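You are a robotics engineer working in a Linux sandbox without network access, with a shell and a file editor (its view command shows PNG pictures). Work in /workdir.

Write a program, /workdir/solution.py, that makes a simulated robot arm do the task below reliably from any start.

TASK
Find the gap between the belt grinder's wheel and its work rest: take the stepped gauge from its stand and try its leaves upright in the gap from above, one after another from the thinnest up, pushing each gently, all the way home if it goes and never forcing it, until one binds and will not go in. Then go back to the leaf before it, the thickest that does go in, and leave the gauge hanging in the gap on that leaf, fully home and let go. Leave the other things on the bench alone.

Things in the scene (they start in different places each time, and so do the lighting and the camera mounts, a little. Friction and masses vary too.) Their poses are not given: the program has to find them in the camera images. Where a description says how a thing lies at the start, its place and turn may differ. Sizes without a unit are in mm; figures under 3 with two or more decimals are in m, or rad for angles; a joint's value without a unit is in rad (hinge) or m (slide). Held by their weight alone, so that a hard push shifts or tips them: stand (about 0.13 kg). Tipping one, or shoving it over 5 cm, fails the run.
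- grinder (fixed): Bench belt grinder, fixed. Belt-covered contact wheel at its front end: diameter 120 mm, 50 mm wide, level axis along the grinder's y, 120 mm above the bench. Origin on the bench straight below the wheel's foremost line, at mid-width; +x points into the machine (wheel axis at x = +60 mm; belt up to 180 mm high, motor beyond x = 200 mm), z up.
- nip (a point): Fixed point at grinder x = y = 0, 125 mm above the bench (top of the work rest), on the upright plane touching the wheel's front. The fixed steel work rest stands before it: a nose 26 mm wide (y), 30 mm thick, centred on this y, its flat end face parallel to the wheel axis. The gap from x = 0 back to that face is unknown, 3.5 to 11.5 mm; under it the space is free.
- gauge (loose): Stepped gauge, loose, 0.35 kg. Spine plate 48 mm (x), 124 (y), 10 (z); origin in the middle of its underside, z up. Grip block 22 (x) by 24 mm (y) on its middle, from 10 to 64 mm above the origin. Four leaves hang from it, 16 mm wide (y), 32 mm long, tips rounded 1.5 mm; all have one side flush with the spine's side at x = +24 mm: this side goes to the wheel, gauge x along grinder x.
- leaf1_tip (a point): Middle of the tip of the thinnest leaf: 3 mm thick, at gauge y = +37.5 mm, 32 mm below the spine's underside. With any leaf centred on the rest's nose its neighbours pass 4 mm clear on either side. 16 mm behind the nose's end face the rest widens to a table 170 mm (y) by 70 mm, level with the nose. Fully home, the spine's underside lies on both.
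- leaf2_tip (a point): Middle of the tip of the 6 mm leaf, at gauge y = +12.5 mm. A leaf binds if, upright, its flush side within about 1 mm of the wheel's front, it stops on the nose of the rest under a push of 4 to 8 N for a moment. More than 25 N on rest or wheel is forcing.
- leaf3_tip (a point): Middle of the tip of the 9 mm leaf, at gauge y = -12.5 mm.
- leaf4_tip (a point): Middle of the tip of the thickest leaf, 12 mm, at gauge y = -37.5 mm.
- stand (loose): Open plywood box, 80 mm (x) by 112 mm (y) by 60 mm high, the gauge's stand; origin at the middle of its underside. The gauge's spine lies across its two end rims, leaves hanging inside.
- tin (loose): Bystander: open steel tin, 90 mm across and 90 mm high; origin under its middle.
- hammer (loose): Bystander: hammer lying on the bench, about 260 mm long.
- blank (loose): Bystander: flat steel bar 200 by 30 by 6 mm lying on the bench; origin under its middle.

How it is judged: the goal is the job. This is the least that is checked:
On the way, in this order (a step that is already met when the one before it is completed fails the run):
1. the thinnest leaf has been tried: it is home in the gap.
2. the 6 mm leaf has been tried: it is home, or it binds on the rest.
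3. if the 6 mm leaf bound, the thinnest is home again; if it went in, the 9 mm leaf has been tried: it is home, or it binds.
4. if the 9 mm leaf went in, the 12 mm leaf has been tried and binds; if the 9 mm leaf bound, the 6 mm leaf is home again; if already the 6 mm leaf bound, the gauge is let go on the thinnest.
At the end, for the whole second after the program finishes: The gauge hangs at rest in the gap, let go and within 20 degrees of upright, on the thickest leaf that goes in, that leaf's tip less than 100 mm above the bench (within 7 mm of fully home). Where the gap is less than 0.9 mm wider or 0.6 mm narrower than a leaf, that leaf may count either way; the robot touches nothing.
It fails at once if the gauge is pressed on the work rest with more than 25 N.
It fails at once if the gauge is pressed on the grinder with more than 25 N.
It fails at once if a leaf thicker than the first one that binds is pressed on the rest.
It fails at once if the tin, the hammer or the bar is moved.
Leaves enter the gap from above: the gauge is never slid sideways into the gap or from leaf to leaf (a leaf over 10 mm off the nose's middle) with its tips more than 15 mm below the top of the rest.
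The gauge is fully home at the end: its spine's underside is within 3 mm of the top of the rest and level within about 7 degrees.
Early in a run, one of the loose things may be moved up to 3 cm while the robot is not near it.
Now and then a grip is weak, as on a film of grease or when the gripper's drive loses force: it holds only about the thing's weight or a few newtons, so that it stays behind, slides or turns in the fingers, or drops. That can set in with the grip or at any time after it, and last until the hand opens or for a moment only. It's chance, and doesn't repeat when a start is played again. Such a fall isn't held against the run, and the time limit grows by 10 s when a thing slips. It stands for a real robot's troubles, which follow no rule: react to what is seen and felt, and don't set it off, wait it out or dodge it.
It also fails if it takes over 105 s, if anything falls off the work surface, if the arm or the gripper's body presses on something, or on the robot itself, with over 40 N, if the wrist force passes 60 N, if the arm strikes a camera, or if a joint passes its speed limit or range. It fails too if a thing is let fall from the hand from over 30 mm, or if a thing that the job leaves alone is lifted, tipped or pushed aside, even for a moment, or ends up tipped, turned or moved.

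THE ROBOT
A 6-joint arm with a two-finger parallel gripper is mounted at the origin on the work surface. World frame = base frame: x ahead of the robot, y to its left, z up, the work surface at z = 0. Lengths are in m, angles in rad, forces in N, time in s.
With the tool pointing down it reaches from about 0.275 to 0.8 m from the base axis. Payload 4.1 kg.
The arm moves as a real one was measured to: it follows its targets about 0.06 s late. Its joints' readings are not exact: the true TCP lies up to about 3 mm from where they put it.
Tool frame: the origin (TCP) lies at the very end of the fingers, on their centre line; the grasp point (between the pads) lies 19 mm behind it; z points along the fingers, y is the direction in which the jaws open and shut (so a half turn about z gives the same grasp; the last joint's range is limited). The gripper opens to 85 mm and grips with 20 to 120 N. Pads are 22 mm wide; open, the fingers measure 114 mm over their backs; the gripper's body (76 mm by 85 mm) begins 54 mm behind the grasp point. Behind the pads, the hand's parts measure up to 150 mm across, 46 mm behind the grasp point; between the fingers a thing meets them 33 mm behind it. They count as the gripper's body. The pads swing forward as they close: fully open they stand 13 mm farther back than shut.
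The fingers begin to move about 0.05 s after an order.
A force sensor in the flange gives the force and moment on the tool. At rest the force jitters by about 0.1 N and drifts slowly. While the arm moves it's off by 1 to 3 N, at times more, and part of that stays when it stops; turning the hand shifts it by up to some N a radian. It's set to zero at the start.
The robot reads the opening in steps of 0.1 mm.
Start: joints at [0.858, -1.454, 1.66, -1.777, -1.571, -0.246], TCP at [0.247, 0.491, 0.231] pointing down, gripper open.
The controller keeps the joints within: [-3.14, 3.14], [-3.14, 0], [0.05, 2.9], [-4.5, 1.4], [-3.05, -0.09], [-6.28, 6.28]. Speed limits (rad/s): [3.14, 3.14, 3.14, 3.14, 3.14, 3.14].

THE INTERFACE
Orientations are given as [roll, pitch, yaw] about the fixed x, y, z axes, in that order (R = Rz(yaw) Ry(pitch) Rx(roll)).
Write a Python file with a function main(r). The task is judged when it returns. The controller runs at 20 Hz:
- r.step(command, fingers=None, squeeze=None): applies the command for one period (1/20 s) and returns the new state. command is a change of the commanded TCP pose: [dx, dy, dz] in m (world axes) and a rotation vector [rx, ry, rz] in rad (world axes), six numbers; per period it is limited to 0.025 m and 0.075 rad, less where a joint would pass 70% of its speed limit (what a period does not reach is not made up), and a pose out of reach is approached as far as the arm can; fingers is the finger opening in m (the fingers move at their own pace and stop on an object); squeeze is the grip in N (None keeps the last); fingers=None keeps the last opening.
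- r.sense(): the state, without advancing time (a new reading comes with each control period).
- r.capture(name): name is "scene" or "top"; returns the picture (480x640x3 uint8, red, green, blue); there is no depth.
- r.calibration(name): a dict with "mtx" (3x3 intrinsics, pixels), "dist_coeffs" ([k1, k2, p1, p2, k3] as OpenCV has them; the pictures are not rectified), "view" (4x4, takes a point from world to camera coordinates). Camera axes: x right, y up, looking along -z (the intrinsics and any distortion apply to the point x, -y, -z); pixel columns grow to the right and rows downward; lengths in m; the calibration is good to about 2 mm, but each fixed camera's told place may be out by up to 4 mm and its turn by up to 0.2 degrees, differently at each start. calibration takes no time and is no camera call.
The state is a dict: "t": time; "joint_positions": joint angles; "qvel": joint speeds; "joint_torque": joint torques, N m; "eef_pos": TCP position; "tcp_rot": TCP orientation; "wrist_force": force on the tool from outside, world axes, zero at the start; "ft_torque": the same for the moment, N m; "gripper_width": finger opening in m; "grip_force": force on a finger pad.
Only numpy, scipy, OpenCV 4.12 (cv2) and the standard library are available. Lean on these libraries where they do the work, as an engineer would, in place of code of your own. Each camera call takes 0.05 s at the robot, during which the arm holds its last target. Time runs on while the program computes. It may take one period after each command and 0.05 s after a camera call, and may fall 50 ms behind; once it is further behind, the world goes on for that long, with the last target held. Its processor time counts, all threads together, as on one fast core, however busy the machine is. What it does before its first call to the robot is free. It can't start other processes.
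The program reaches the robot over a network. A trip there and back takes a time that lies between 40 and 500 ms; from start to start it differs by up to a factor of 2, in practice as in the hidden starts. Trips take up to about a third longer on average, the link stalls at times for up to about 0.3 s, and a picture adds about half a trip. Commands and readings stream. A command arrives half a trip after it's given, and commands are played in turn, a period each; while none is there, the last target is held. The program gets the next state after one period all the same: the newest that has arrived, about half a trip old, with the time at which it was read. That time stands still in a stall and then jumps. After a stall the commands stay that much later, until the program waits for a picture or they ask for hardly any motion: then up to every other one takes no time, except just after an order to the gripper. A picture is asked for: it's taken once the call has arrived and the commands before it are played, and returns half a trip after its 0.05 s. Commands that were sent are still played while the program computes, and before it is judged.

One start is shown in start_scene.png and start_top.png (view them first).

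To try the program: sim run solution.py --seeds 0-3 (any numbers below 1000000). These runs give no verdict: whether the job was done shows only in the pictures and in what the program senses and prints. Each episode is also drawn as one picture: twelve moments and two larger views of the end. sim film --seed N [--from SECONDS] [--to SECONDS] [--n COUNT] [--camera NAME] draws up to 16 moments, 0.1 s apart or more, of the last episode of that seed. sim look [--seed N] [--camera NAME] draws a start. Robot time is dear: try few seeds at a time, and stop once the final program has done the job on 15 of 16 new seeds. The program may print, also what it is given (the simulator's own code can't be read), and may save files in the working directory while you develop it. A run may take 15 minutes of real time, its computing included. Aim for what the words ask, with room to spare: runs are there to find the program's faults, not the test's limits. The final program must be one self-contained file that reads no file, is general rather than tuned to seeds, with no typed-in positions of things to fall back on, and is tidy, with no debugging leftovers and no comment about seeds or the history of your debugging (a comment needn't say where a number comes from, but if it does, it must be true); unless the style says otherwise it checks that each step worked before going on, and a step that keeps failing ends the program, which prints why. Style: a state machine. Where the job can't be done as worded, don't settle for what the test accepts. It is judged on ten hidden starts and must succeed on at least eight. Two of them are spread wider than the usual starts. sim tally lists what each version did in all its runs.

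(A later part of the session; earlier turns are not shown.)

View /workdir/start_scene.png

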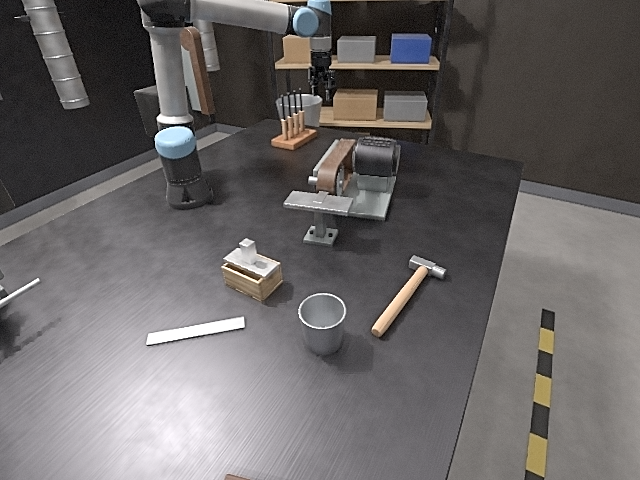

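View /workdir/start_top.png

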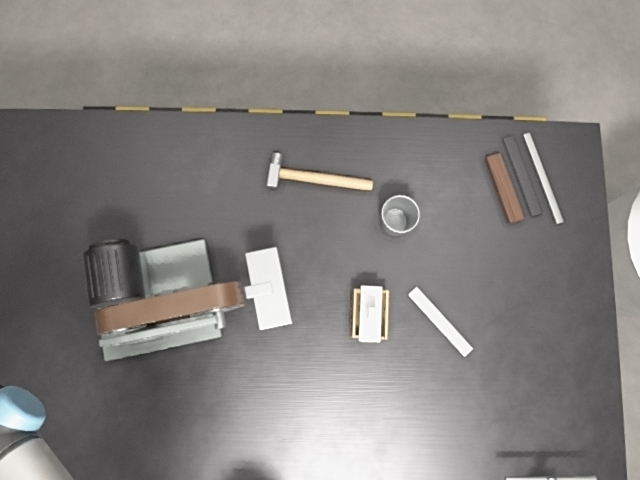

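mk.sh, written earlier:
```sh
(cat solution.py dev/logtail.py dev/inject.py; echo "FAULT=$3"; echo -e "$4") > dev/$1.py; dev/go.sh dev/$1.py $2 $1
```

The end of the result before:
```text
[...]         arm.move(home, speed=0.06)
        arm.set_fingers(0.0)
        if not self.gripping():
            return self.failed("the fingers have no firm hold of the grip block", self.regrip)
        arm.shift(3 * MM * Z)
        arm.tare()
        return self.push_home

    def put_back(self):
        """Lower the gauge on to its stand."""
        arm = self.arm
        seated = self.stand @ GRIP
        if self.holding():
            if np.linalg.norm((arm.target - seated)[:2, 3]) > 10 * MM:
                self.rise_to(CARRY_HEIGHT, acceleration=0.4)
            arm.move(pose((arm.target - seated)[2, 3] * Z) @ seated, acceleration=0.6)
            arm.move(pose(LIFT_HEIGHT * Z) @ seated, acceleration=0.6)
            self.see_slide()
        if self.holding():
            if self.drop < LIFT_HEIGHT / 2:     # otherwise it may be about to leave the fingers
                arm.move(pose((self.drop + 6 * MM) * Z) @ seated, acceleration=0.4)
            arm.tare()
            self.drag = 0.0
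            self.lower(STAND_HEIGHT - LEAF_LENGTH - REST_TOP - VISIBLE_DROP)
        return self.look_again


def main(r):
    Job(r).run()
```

```bash
cd /workdir; PYTHONPATH=dev python3 - <<'E'
from ed import *
rep('self.arm.look("top"), self.arm.look("scene")','self.arm.look("scene"), self.arm.look("top")')
rep('= arm.look("top"), arm.look("scene")','= arm.look("scene"), arm.look("top")')
rep("        self.views = None               # top and scene, with the arm out of the way","        self.scene = self.top = None    # views with the arm out of the way")
between("        top, scene = self.views\n","        if seen is None:","""        area, seen = WORKSPACE, None
        if self.stand is not None:
            area = (self.stand[:2, 3], 0.14)
            seen = find_gauge_in_gap(self.top, pose(self.top_error) @ self.rest)
        on_stand = seen is None
        if on_stand:
            seen = find_gauge_on_stand(self.top, area)
""")
rep("picture_shift(scene, gauge","picture_shift(self.scene, gauge")
import ed
ed.s=ed.s.replace("self.views[0]","self.top").replace("self.views =","self.scene, self.top =")
rep("""        self.step(pose(direction * np.clip(lead - ahead, -0.025 * MM, speed * PERIOD) + aside) @ self.target)
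""","""        advance = np.clip(lead - ahead, -0.025 * MM, speed * PERIOD)
        self.step(pose(advance * direction + aside) @ self.target)
""")
rep("""to about a centimetre; touch does the
rest. The fingertips""","""to about a centimetre; touch refines
that. The fingertips""")
save()
E
grep -n views solution.py; sim run solution.py --seeds 1000-1007 | sed 's/(forces smoothed.*limit)//' | tee dev/final1.txt
```

```text
488:        self.scene = self.top = None    # views with the arm out of the way
seed 1000: ran (68.38 s, 0.66 s of it while the program computed)
  peaks : {'wrist_N': 19.56, 'joint_speed': 0.56}
  printed:
      34.8 s  the 3 mm leaf is home
      47.0 s  the 6 mm leaf is home
      54.6 s  the 9 mm leaf binds under 5.1 N
      65.3 s  the 6 mm leaf is home
      67.0 s  done: the gauge hangs on the 6 mm leaf
seed 1001: ran (76.33 s, 0.51 s of it while the program computed)
  peaks : {'wrist_N': 20.33, 'joint_speed': 0.57}
  printed:
      35.5 s  the 3 mm leaf is home
      46.4 s  the 6 mm leaf is home
      57.4 s  the 9 mm leaf is home
      64.1 s  the 12 mm leaf binds under 5.8 N
      73.4 s  the 9 mm leaf is home
      74.9 s  done: the gauge hangs on the 9 mm leaf
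seed 1002: ran (72.29 s, 0.82 s of it while the program computed)
  peaks : {'wrist_N': 20.73, 'joint_speed': 0.49}
  printed:
      22.2 s  feel_wheel: the gauge does not meet the wheel firmly; going to seat
      38.8 s  the 3 mm leaf is home
      49.5 s  the 6 mm leaf is home
      60.9 s  the 9 mm leaf binds under 5.6 N
      69.4 s  the 6 mm leaf is home
      70.9 s  done: the gauge hangs on the 6 mm leaf
seed 1003: ran (52.47 s, 0.62 s of it while the program computed)
  peaks : {'wrist_N': 22.1, 'joint_speed': 0.48}
  printed:
      29.9 s  the 3 mm leaf is home
      40.6 s  the 6 mm leaf binds under 5.5 N
      49.6 s  the 3 mm leaf is home
      51.1 s  done: the gauge hangs on the 3 mm leaf
seed 1004: ran (59.65 s, 0.49 s of it while the program computed)
  peaks : {'wrist_N': 19.43, 'joint_speed': 0.51}
  printed:
      31.5 s  the 3 mm leaf is home
      41.9 s  the 6 mm leaf is home
      48.2 s  the 9 mm leaf binds under 5.7 N
      56.8 s  the 6 mm leaf is home
      58.3 s  done: the gauge hangs on the 6 mm leaf
seed 1005: ran (57.83 s, 0.36 s of it while the program computed)
  peaks : {'wrist_N': 17.38, 'joint_speed': 0.52}
  printed:
      35.8 s  the 3 mm leaf is home
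      44.3 s  the 6 mm leaf binds under 5.5 N
      54.8 s  the 3 mm leaf is home
      56.4 s  done: the gauge hangs on the 3 mm leaf
seed 1006: ran (56.52 s, 0.57 s of it while the program computed)
  peaks : {'wrist_N': 21.96, 'joint_speed': 0.49}
  printed:
      34.9 s  the 3 mm leaf is home
      43.2 s  the 6 mm leaf binds under 6.2 N
      53.4 s  the 3 mm leaf is home
      55.1 s  done: the gauge hangs on the 3 mm leaf
seed 1007: ran (72.05 s, 0.52 s of it while the program computed)
  peaks : {'wrist_N': 15.96, 'joint_speed': 0.54}
  printed:
      38.1 s  the 3 mm leaf is home
      50.6 s  the 6 mm leaf is home
      58.3 s  the 9 mm leaf binds under 5.3 N
      68.9 s  the 6 mm leaf is home
      70.6 s  done: the gauge hangs on the 6 mm leaf
seed 1000 drawn, picture: /workdir/pics/film_44_1000.png
seed 1001 drawn, picture: /workdir/pics/film_44_1001.png
seed 1002 drawn, picture: /workdir/pics/film_44_1002.png
seed 1003 drawn, picture: /workdir/pics/film_44_1003.png
seed 1004 drawn, picture: /workdir/pics/film_44_1004.png
seed 1005 drawn, picture: /workdir/pics/film_44_1005.png
seed 1006 drawn, picture: /workdir/pics/film_44_1006.png
seed 1007 drawn, picture: /workdir/pics/film_44_1007.png
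8 run
```

```bash
cd /workdir; sim run solution.py --seeds 1008-1015 | sed 's/(forces smoothed.*limit)//' | tee dev/final2.txt | grep -v drawn; python3 -c "
import cv2,glob,numpy as np
for k in (0,1):
  t=[cv2.resize(cv2.imread(glob.glob(f'pics/film_*_{s}.png')[-1])[675:],None,fx=.83,fy=.83,interpolation=cv2.INTER_AREA) for s in range(1000+8*k,1008+8*k)]
  cv2.imwrite(f'pics/end{k}.png',np.vstack([np.hstack(t[i:i+2]) for i in range(0,8,2)]))
"
```

View /workdir/pics/end0.png

View /workdir/pics/end1.png

```text
seed 1008: ran (46.71 s, 0.68 s of it while the program computed)
  peaks : {'wrist_N': 16.06, 'joint_speed': 0.53}
  printed:
      28.6 s  the 3 mm leaf is home
      35.5 s  the 6 mm leaf binds under 5.8 N
      43.9 s  the 3 mm leaf is home
      45.4 s  done: the gauge hangs on the 3 mm leaf
seed 1009: ran (58.46 s, 0.53 s of it while the program computed)
  peaks : {'wrist_N': 19.81, 'joint_speed': 0.59}
  printed:
      36.3 s  the 3 mm leaf is home
      44.9 s  the 6 mm leaf binds under 6.0 N
      55.4 s  the 3 mm leaf is home
      57.0 s  done: the gauge hangs on the 3 mm leaf
seed 1010: ran (55.56 s, 0.53 s of it while the program computed)
  peaks : {'wrist_N': 19.45, 'joint_speed': 0.44}
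  printed:
      33.6 s  the 3 mm leaf is home
      42.2 s  the 6 mm leaf binds under 7.0 N
      52.4 s  the 3 mm leaf is home
      54.2 s  done: the gauge hangs on the 3 mm leaf
seed 1011: ran (70.42 s, 0.63 s of it while the program computed)
  peaks : {'wrist_N': 17.14, 'joint_speed': 0.59}
  printed:
      30.4 s  the 3 mm leaf is home
      40.9 s  the 6 mm leaf is home
      51.3 s  the 9 mm leaf is home
      58.2 s  the 12 mm leaf binds under 5.1 N
      67.5 s  the 9 mm leaf is home
      69.0 s  done: the gauge hangs on the 9 mm leaf
seed 1012: ran (53.13 s, 0.97 s of it while the program computed)
  peaks : {'wrist_N': 16.85, 'joint_speed': 0.5}
  printed:
      15.4 s  lift: the gauge has slipped; going to put_back
      29.1 s  lift: the gauge has slipped; going to put_back
      43.2 s  lift: the gauge has slipped; going to put_back
      51.8 s  gave up in lift: the gauge has slipped
seed 1013: ran (63.68 s, 0.58 s of it while the program computed)
  peaks : {'wrist_N': 18.06, 'joint_speed': 0.56}
  printed:
      33.6 s  the 3 mm leaf is home
      50.2 s  the 6 mm leaf binds under 5.7 N
      60.6 s  the 3 mm leaf is home
      62.3 s  done: the gauge hangs on the 3 mm leaf
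seed 1014: ran (78.35 s, 0.55 s of it while the program computed)
  peaks : {'wrist_N': 22.0, 'joint_speed': 0.52}
  printed:
      32.2 s  the 3 mm leaf is home
      52.6 s  the 6 mm leaf is home
      59.1 s  the 9 mm leaf binds under 5.7 N
      75.4 s  the 6 mm leaf is home
      77.0 s  done: the gauge hangs on the 6 mm leaf
seed 1015: ran (88.93 s, 0.64 s of it while the program computed)
  peaks : {'wrist_N': 19.68, 'joint_speed': 0.44}
  printed:
      26.1 s  feel_wheel: the gauge does not meet the wheel firmly; going to seat
      45.4 s  the 3 mm leaf is home
      57.2 s  the 6 mm leaf is home
      68.3 s  the 9 mm leaf is home
      76.3 s  the 12 mm leaf binds under 6.7 N
      86.0 s  the 9 mm leaf is home
      87.5 s  done: the gauge hangs on the 9 mm leaf
8 run
```

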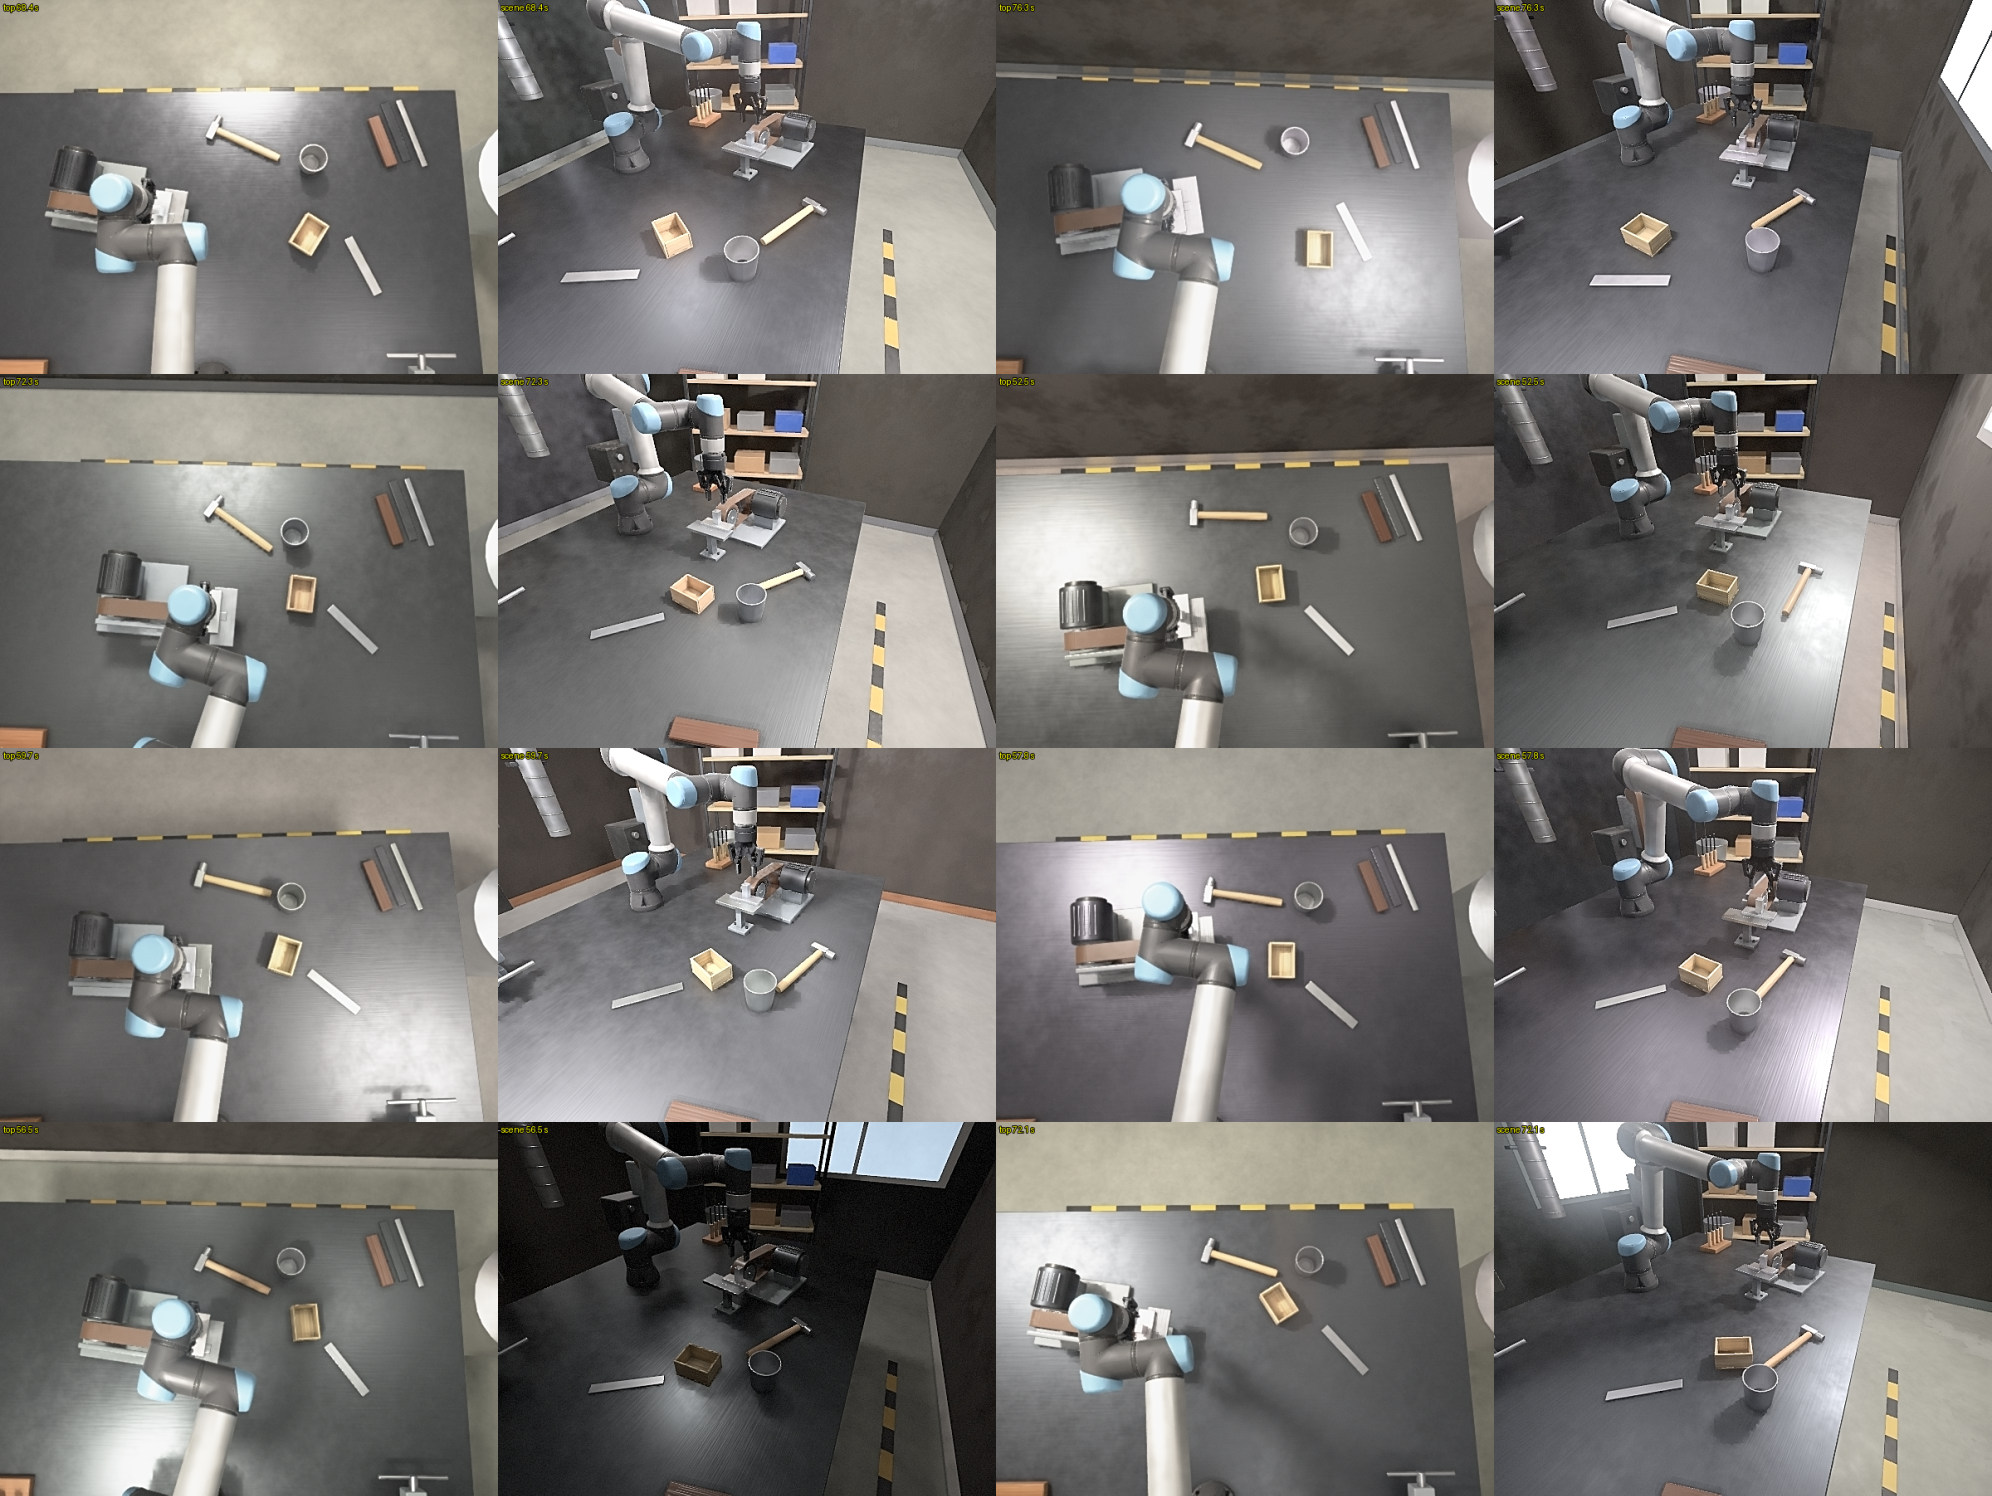

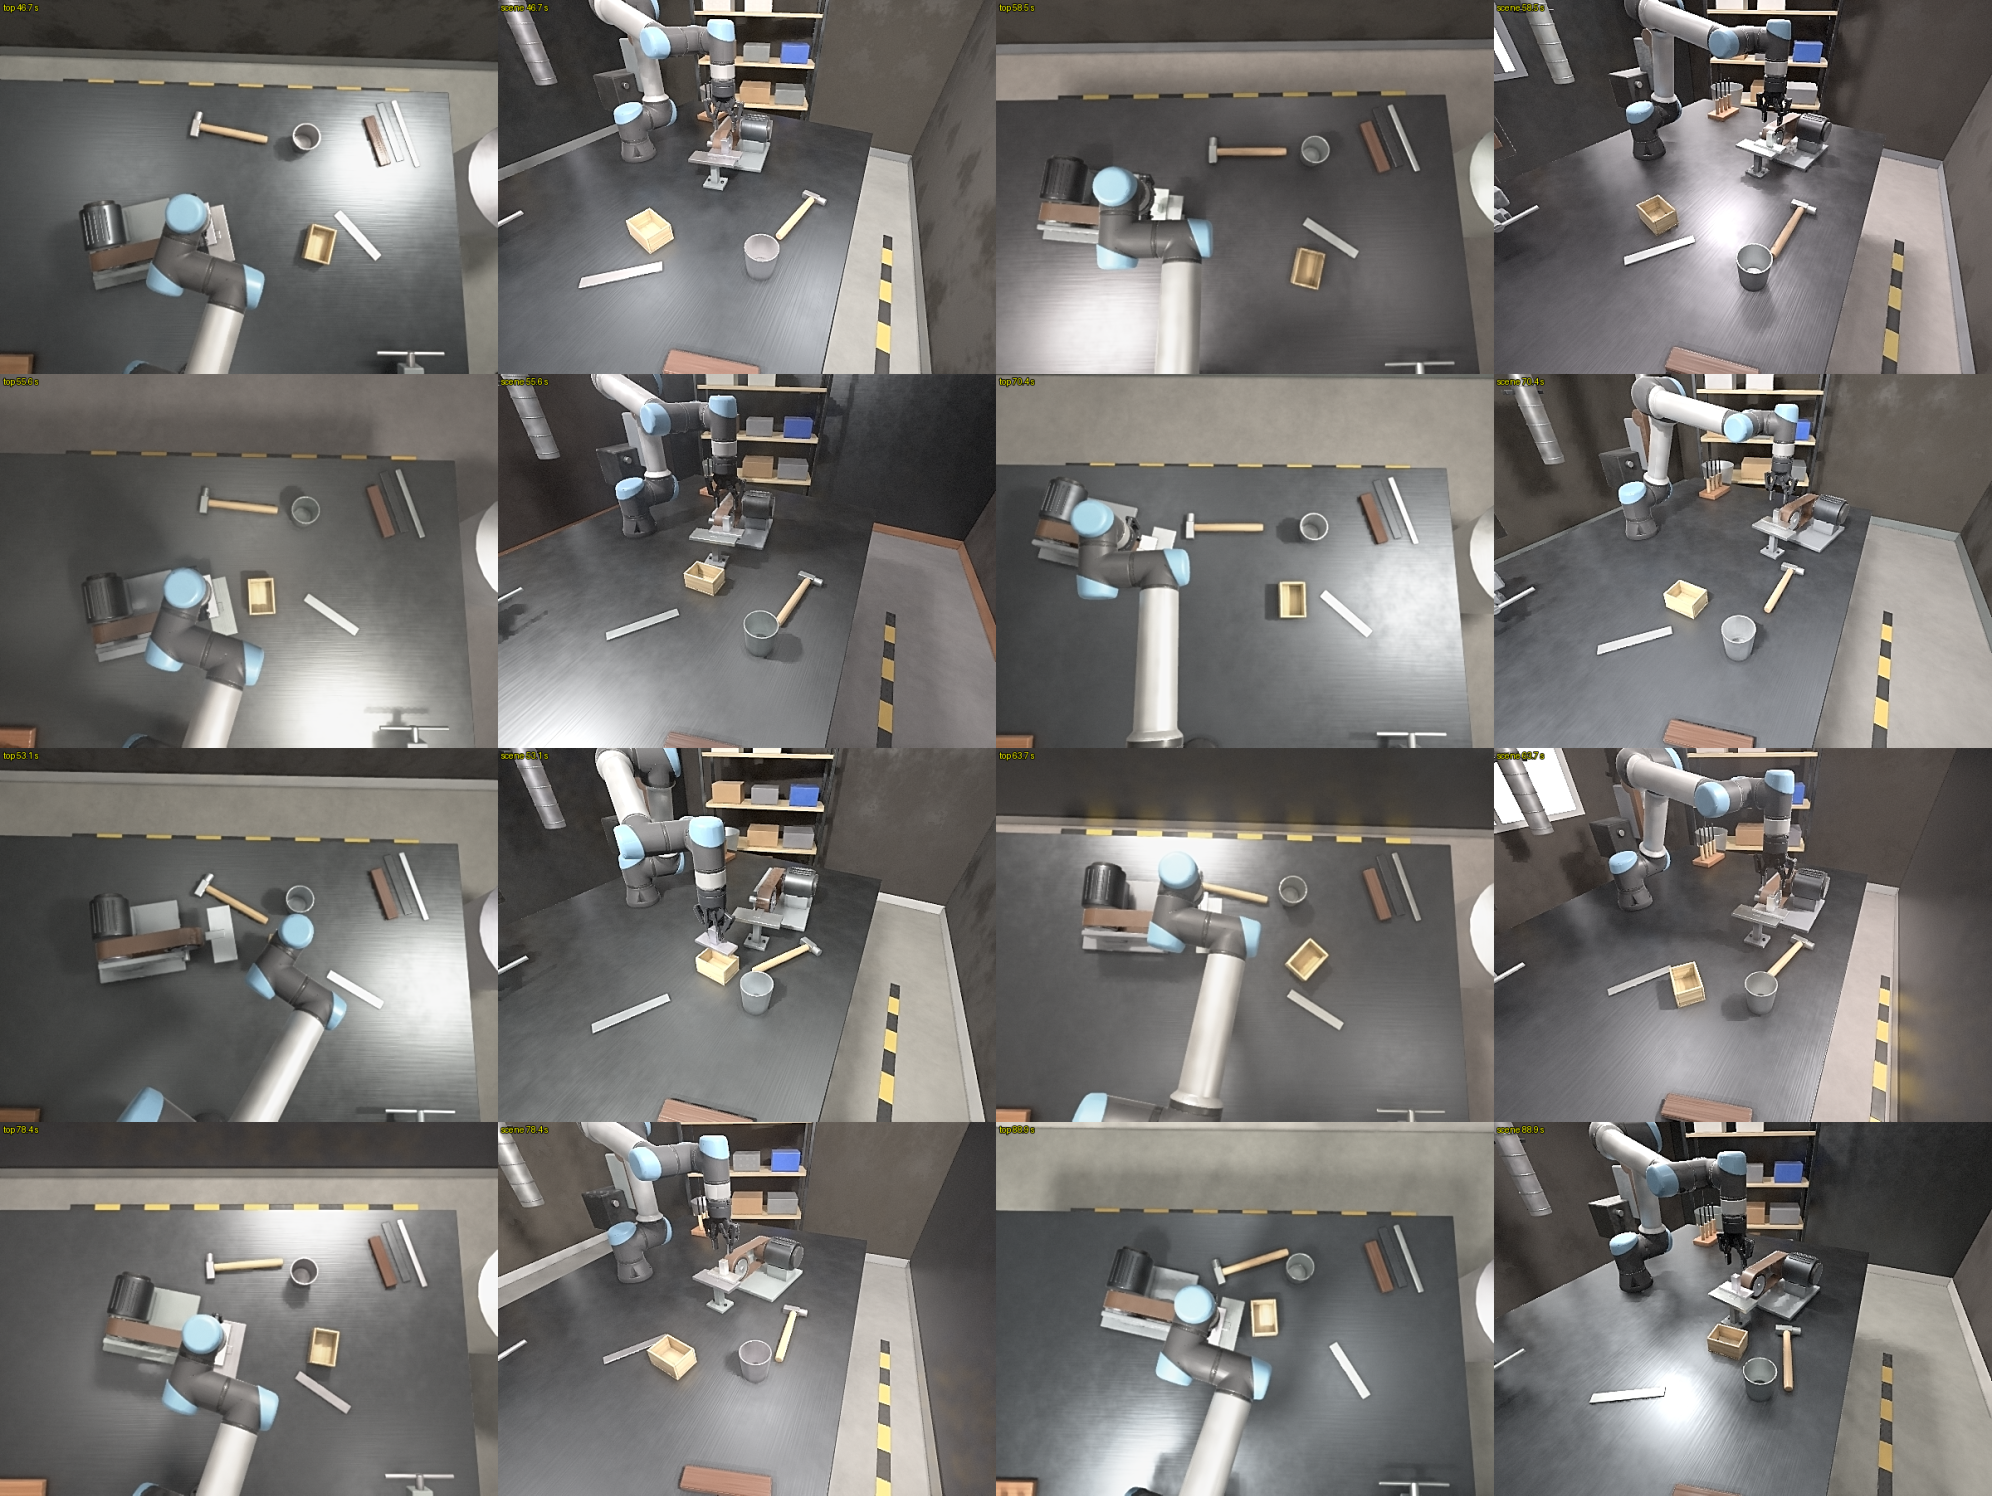

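```bash
cd /workdir; cp solution.py dev/v1.py; bash dev/mk.sh i1 1012 None "MAX_FAILURES=1"; bash dev/mk.sh i2 1014 None "Job.confirm_bind=lambda s:None"; python3 dev/show.py i2_1014 35 53 9
cat > dev/th4.py <<'E'
import sys,pickle,glob; sys.path[:0]=['dev','.']
from solution import *
np.set_printoptions(precision=2,suppress=True,linewidth=220)
ds=np.arange(-55,45,1.5); out=[]
skip={('f2_8',32),('g2_11',22),('g2_11',31),('g2_12',19),('h2_14',17),('g1_9',18),('g1_10',19)}
for f in sorted(glob.glob('data/[bfghi]*_*.pkl')):
  log,im,J=pickle.load(open(f,'rb')); nm=f[5:-4]; se=J['scene_error']
  if nm.startswith('g1'):
    G=pose(-J['top_error'])@find_gauge_on_stand(View(*im[0][2:4]),WORKSPACE); se=picture_shift(View(*im[1][2:4]),G,[SPINE,BLOCK,STAND])[1]
  for c,_,I,cal,T,tt in im[3:]:
    if c.split('/')[0] not in('lift','carry','push_home','withdraw','confirm_bind','release') or (nm,int(tt)) in skip: continue
    v=View(I,cal); G=pose(se)@T@np.linalg.inv(GRIP)
    if c.startswith('release'): G[2,3]=.125+se[2]
    a=np.cross(G[:3,3]-v.eye,Z); a*=MM/np.linalg.norm(a)
    O=[Outline(v,G,[SPINE,BLOCK],FINGERS),Outline(v,G,[SPINE],FINGERS+[BLOCK]),Outline(v,G,[BLOCK],FINGERS+[SPINE])]
    P=[[pose(k*a-d*MM*Z)@G for k in range(-4,5,2)] for d in ds]
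    out.append((nm,c,tt,np.array([[[o.alignment(p) for p in r] for r in P] for o in O])))
pickle.dump(out,open('dev/al.pkl','wb'))
for name,fn in dict(all=lambda s:s[0],geo=lambda s:np.sqrt(s[1]*s[2]),blk=lambda s:s[2],g2=lambda s:s[1]**.65*s[2]**.35).items():
    r=[]
    for nm,c,tt,s in out:
        s=fn(s).max(1); t=s[(ds>-6)&(ds<4)].max(); r.append((t,t/s[(ds>=4)&(ds<15)].max(),t/s[ds>=15].max(),t/s[(ds<=-6)&(ds>-14)].max(),t/s[ds<-14].max()))
    r=np.array(r); print(name,len(r)); print(np.percentile(r,[0,2,10,50],axis=0).T,[out[i][:3] for i in r[:,2].argsort()[:4]])
E
python3 dev/th4.py;  python3 dev/pics.py i1_1012
```

View /workdir/pics/z.png

```text
seed 1012: ran (17.01 s, 0.71 s of it while the program computed)
  peaks : {'wrist_N': 16.84, 'joint_speed': 0.5}
  printed:
      15.6 s  gave up in lift: the gauge has slipped
seed 1012 drawn, picture: /workdir/pics/film_53_1012.png
1 run
seed 1014: ran (61.18 s, 0.46 s of it while the program computed)
  peaks : {'wrist_N': 21.36, 'joint_speed': 0.52}
  printed:
      32.1 s  the 3 mm leaf is home
      53.7 s  the 6 mm leaf is home
seed 1014 drawn, picture: /workdir/pics/film_54_1014.png
1 run
35.02 ouch_wheel/touch/creep [-13.90 -12.50  60.48] [-14.94 -12.30  60.16] [ 2.65 -0.57 -4.11] [29 58 50] 22.8 98
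35.48 feel_wheel/move [-16.94 -12.50  57.11] [-16.35 -12.30  60.16] [ 2.37 -0.38 -4.00] [ 36 110  51] 22.8 98
35.92 enter/sink/creep [-16.94 -12.50  54.65] [-16.90 -12.28  54.65] [ 2.19 -0.55 -3.86] [21 46 42] 22.8 98
36.38 enter/sink/creep [-16.94 -12.50  53.44] [-16.90 -12.30  53.73] [ 2.37 -0.43 -3.97] [23 43 45] 22.8 98
36.83 enter/sink/creep [-16.94 -12.50  52.79] [-16.90 -12.28  52.62] [ 2.51 -0.27 -3.89] [16 37 27] 22.8 98
37.27 enter/sink/creep [-16.94 -12.50  52.25] [-16.90 -12.29  52.21] [ 2.47 -0.38 -4.14] [28 36 44] 22.8 98
37.72 enter/sink/creep [-16.94 -12.50  51.71] [-16.90 -12.29  51.67] [ 2.41 -0.53 -3.87] [22 43 41] 22.8 98
38.17 enter/sink/creep [-16.94 -12.50  51.11] [-16.84 -12.29  51.14] [ 2.50 -0.62 -3.48] [  28 -161   33] 22.8 98
38.62 enter/sink/creep [-16.88 -12.50  50.55] [-16.76 -12.31  50.62] [ 3.23 -0.58 -2.72] [  21 -343   30] 22.8 98
39.08 enter/sink/creep [-16.79 -12.50  49.97] [-16.66 -12.29  50.00] [ 3.51 -0.70 -3.15] [   5 -373   19] 22.8 98
39.52 enter/sink/creep [-16.71 -12.50  49.39] [-16.61 -12.29  49.45] [ 3.44 -0.51 -2.82] [  35 -260   17] 22.8 98
39.98 enter/sink/creep [-16.68 -12.50  48.89] [-16.59 -12.33  48.92] [ 2.99 -0.83 -2.39] [  40 -164  -15] 22.8 98
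40.42 enter/sink/creep [-16.66 -12.50  48.41] [-16.57 -12.34  48.45] [ 2.41 -1.02 -2.05] [  38 -112  -26] 22.8 98
40.87 enter/sink/creep [-16.66 -12.50  47.98] [-16.60 -12.37  48.04] [ 2.45 -0.73 -2.02] [  40 -117  -57] 22.8 98
41.33 enter/sink/creep [-16.66 -12.50  47.59] [-16.60 -12.38  47.64] [ 2.60 -0.15 -1.66] [  41 -105  -84] 22.8 98
41.77 enter/sink/creep [-16.65 -12.50  47.22] [-16.60 -12.39  47.30] [ 2.72 -0.49 -1.19] [  84 -113  -83] 22.8 98
42.23 enter/sink/creep [-16.65 -12.50  46.89] [-16.59 -12.40  46.96] [ 2.66 -0.38 -1.12] [  64 -101 -118] 22.8 98
42.67 enter/sink/creep [-16.65 -12.50  46.57] [-16.62 -12.43  46.69] [ 2.80 -0.21 -0.58] [  73  -93 -101] 22.8 98
43.12 enter/sink/creep [-16.65 -12.50  46.18] [-16.60 -12.45  46.37] [ 3.13 -0.04 -0.24] [  80  -87 -131] 22.8 98
43.58 enter/sink/creep [-16.65 -12.50  45.77] [-16.61 -12.45  46.01] [ 3.13 -0.12  0.15] [  80  -98 -152] 22.8 98
44.02 enter/sink/creep [-16.65 -12.50  45.36] [-16.61 -12.48  45.61] [ 2.69 -0.23  0.60] [  55  -85 -171] 22.8 98
44.48 enter/sink/creep [-16.65 -12.50  44.96] [-16.62 -12.50  45.22] [ 2.88 -0.16  0.92] [  69 -100 -165] 22.8 98
44.92 enter/sink/creep [-16.65 -12.50  44.55] [-16.64 -12.51  44.84] [ 3.09 -0.52  1.29] [  52  -93 -172] 22.8 99
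45.38 enter/sink/creep [-16.65 -12.50  44.15] [-16.62 -12.52  44.44] [ 2.87 -0.27  1.55] [  47  -98 -197] 22.8 99
45.83 enter/sink/creep [-16.65 -12.50  43.74] [-16.61 -12.55  44.08] [ 3.10 -0.36  2.04] [  73 -112 -206] 22.8 99
46.27 enter/sink/creep [-16.65 -12.50  43.41] [-16.62 -12.55  43.73] [ 3.07 -0.25  1.71] [  51 -123 -222] 22.8 99
46.73 enter/sink/creep [-16.65 -12.50  43.01] [-16.62 -12.57  43.37] [ 3.15 -0.44  1.86] [   9 -115 -216] 22.8 99
47.17 enter/sink/creep [-16.65 -12.50  42.67] [-16.63 -12.57  43.01] [2.79 0.04 2.03] [  29  -98 -234] 22.8 99
47.62 enter/sink/creep [-16.65 -12.50  42.34] [-16.63 -12.57  42.65] [ 3.01 -0.14  2.06] [  21 -105 -235] 22.8 99
48.08 enter/sink/creep [-16.64 -12.50  41.98] [-16.63 -12.58  42.31] [ 2.55 -0.50  2.00] [  33 -102 -233] 22.8 99
48.52 enter/sink/creep [-16.64 -12.50  41.69] [-16.63 -12.59  42.01] [ 2.24 -0.44  2.09] [  32  -97 -235] 22.8 99
48.98 enter/sink/creep [-16.64 -12.50  41.38] [-16.63 -12.60  41.70] [ 2.24 -0.19  2.17] [  19  -91 -256] 22.8 99
49.42 enter/sink/creep [-16.64 -12.50  41.12] [-16.63 -12.60  41.45] [ 2.77 -0.20  2.51] [   6 -118 -240] 22.8 99
49.88 enter/sink/creep [-16.64 -12.50  40.87] [-16.64 -12.61  41.14] [ 2.58 -0.38  2.20] [  -3 -103 -249] 22.8 99
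50.67 _home/lower/sink/creep [-16.64 -12.50  35.27] [-16.63 -12.64  38.68] [3.08 0.46 2.46] [ -42 -109 -261] 22.8 99
51.12 _home/lower/sink/creep [-16.63 -12.50  28.97] [-16.63 -12.64  32.38] [ 3.31 -0.04  2.58] [ -38 -128 -261] 22.8 99
51.58 _home/lower/sink/creep [-16.62 -12.50  23.40] [-16.59 -12.64  26.08] [ 2.74 -0.77  2.90] [ -15 -168 -243] 22.8 99
52.02 _home/lower/sink/creep [-16.61 -12.50  22.63] [-16.60 -12.61  23.45] [ 2.71 -0.81  2.75] [  60 -133 -224] 22.8 99
52.48 _home/lower/sink/creep [-16.60 -12.50  21.37] [-16.57 -12.63  22.22] [ 3.06 -0.62  2.63] [  20 -112 -242] 22.8 99
52.92 _home/lower/sink/creep [-16.59 -12.50  20.11] [-16.59 -12.63  20.97] [ 2.90 -0.80  3.08] [  15 -122 -246] 22.8 99
all 165
[[0.25 0.27 0.31 0.38]
 [0.89 1.02 1.12 1.39]
 [1.29 1.65 1.85 2.58]
 [1.18 1.25 1.36 1.77]
 [1.3  1.57 1.96 2.69]] [('h2_14', 'release', 74.8417), ('h2_14', 'confirm_bind/grip_looks_sound', 64.2167), ('f2_8', 'push_home/grip_looks_sound', 26.7417), ('g2_12', 'push_home/grip_looks_sound', 54.325)]
geo 165
[[0.22 0.25 0.29 0.36]
 [0.86 0.96 1.06 1.33]
 [1.47 1.56 1.81 2.51]
 [1.11 1.21 1.34 1.73]
 [1.29 1.51 1.88 2.61]] [('h2_14', 'release', 74.8417), ('h2_14', 'push_home/grip_looks_sound', 69.55), ('f2_8', 'push_home/grip_looks_sound', 50.075), ('f2_8', 'push_home/grip_looks_sound', 26.7417)]
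blk 165
[[0.18 0.19 0.24 0.31]
 [0.74 0.83 0.95 1.22]
 [0.94 1.21 1.36 1.8 ]
 [0.61 0.73 0.99 1.46]
 [0.59 0.69 0.95 1.54]] [('b_8', 'lift', 16.35), ('f2_8', 'lift', 16.25), ('h2_14', 'push_home/grip_looks_sound', 69.55), ('b_5', 'lift', 19.1417)]
g2 165
[[0.25 0.27 0.31 0.38]
 [0.89 1.01 1.12 1.38]
 [1.37 1.65 1.87 2.64]
 [1.17 1.24 1.35 1.79]
 [1.31 1.78 2.14 2.85]] [('h2_14', 'release', 74.8417), ('h2_14', 'confirm_bind/grip_looks_sound', 64.2167), ('b_7', 'push_home/grip_looks_sound', 37.775), ('f2_8', 'push_home/grip_looks_sound', 26.7417)]
```

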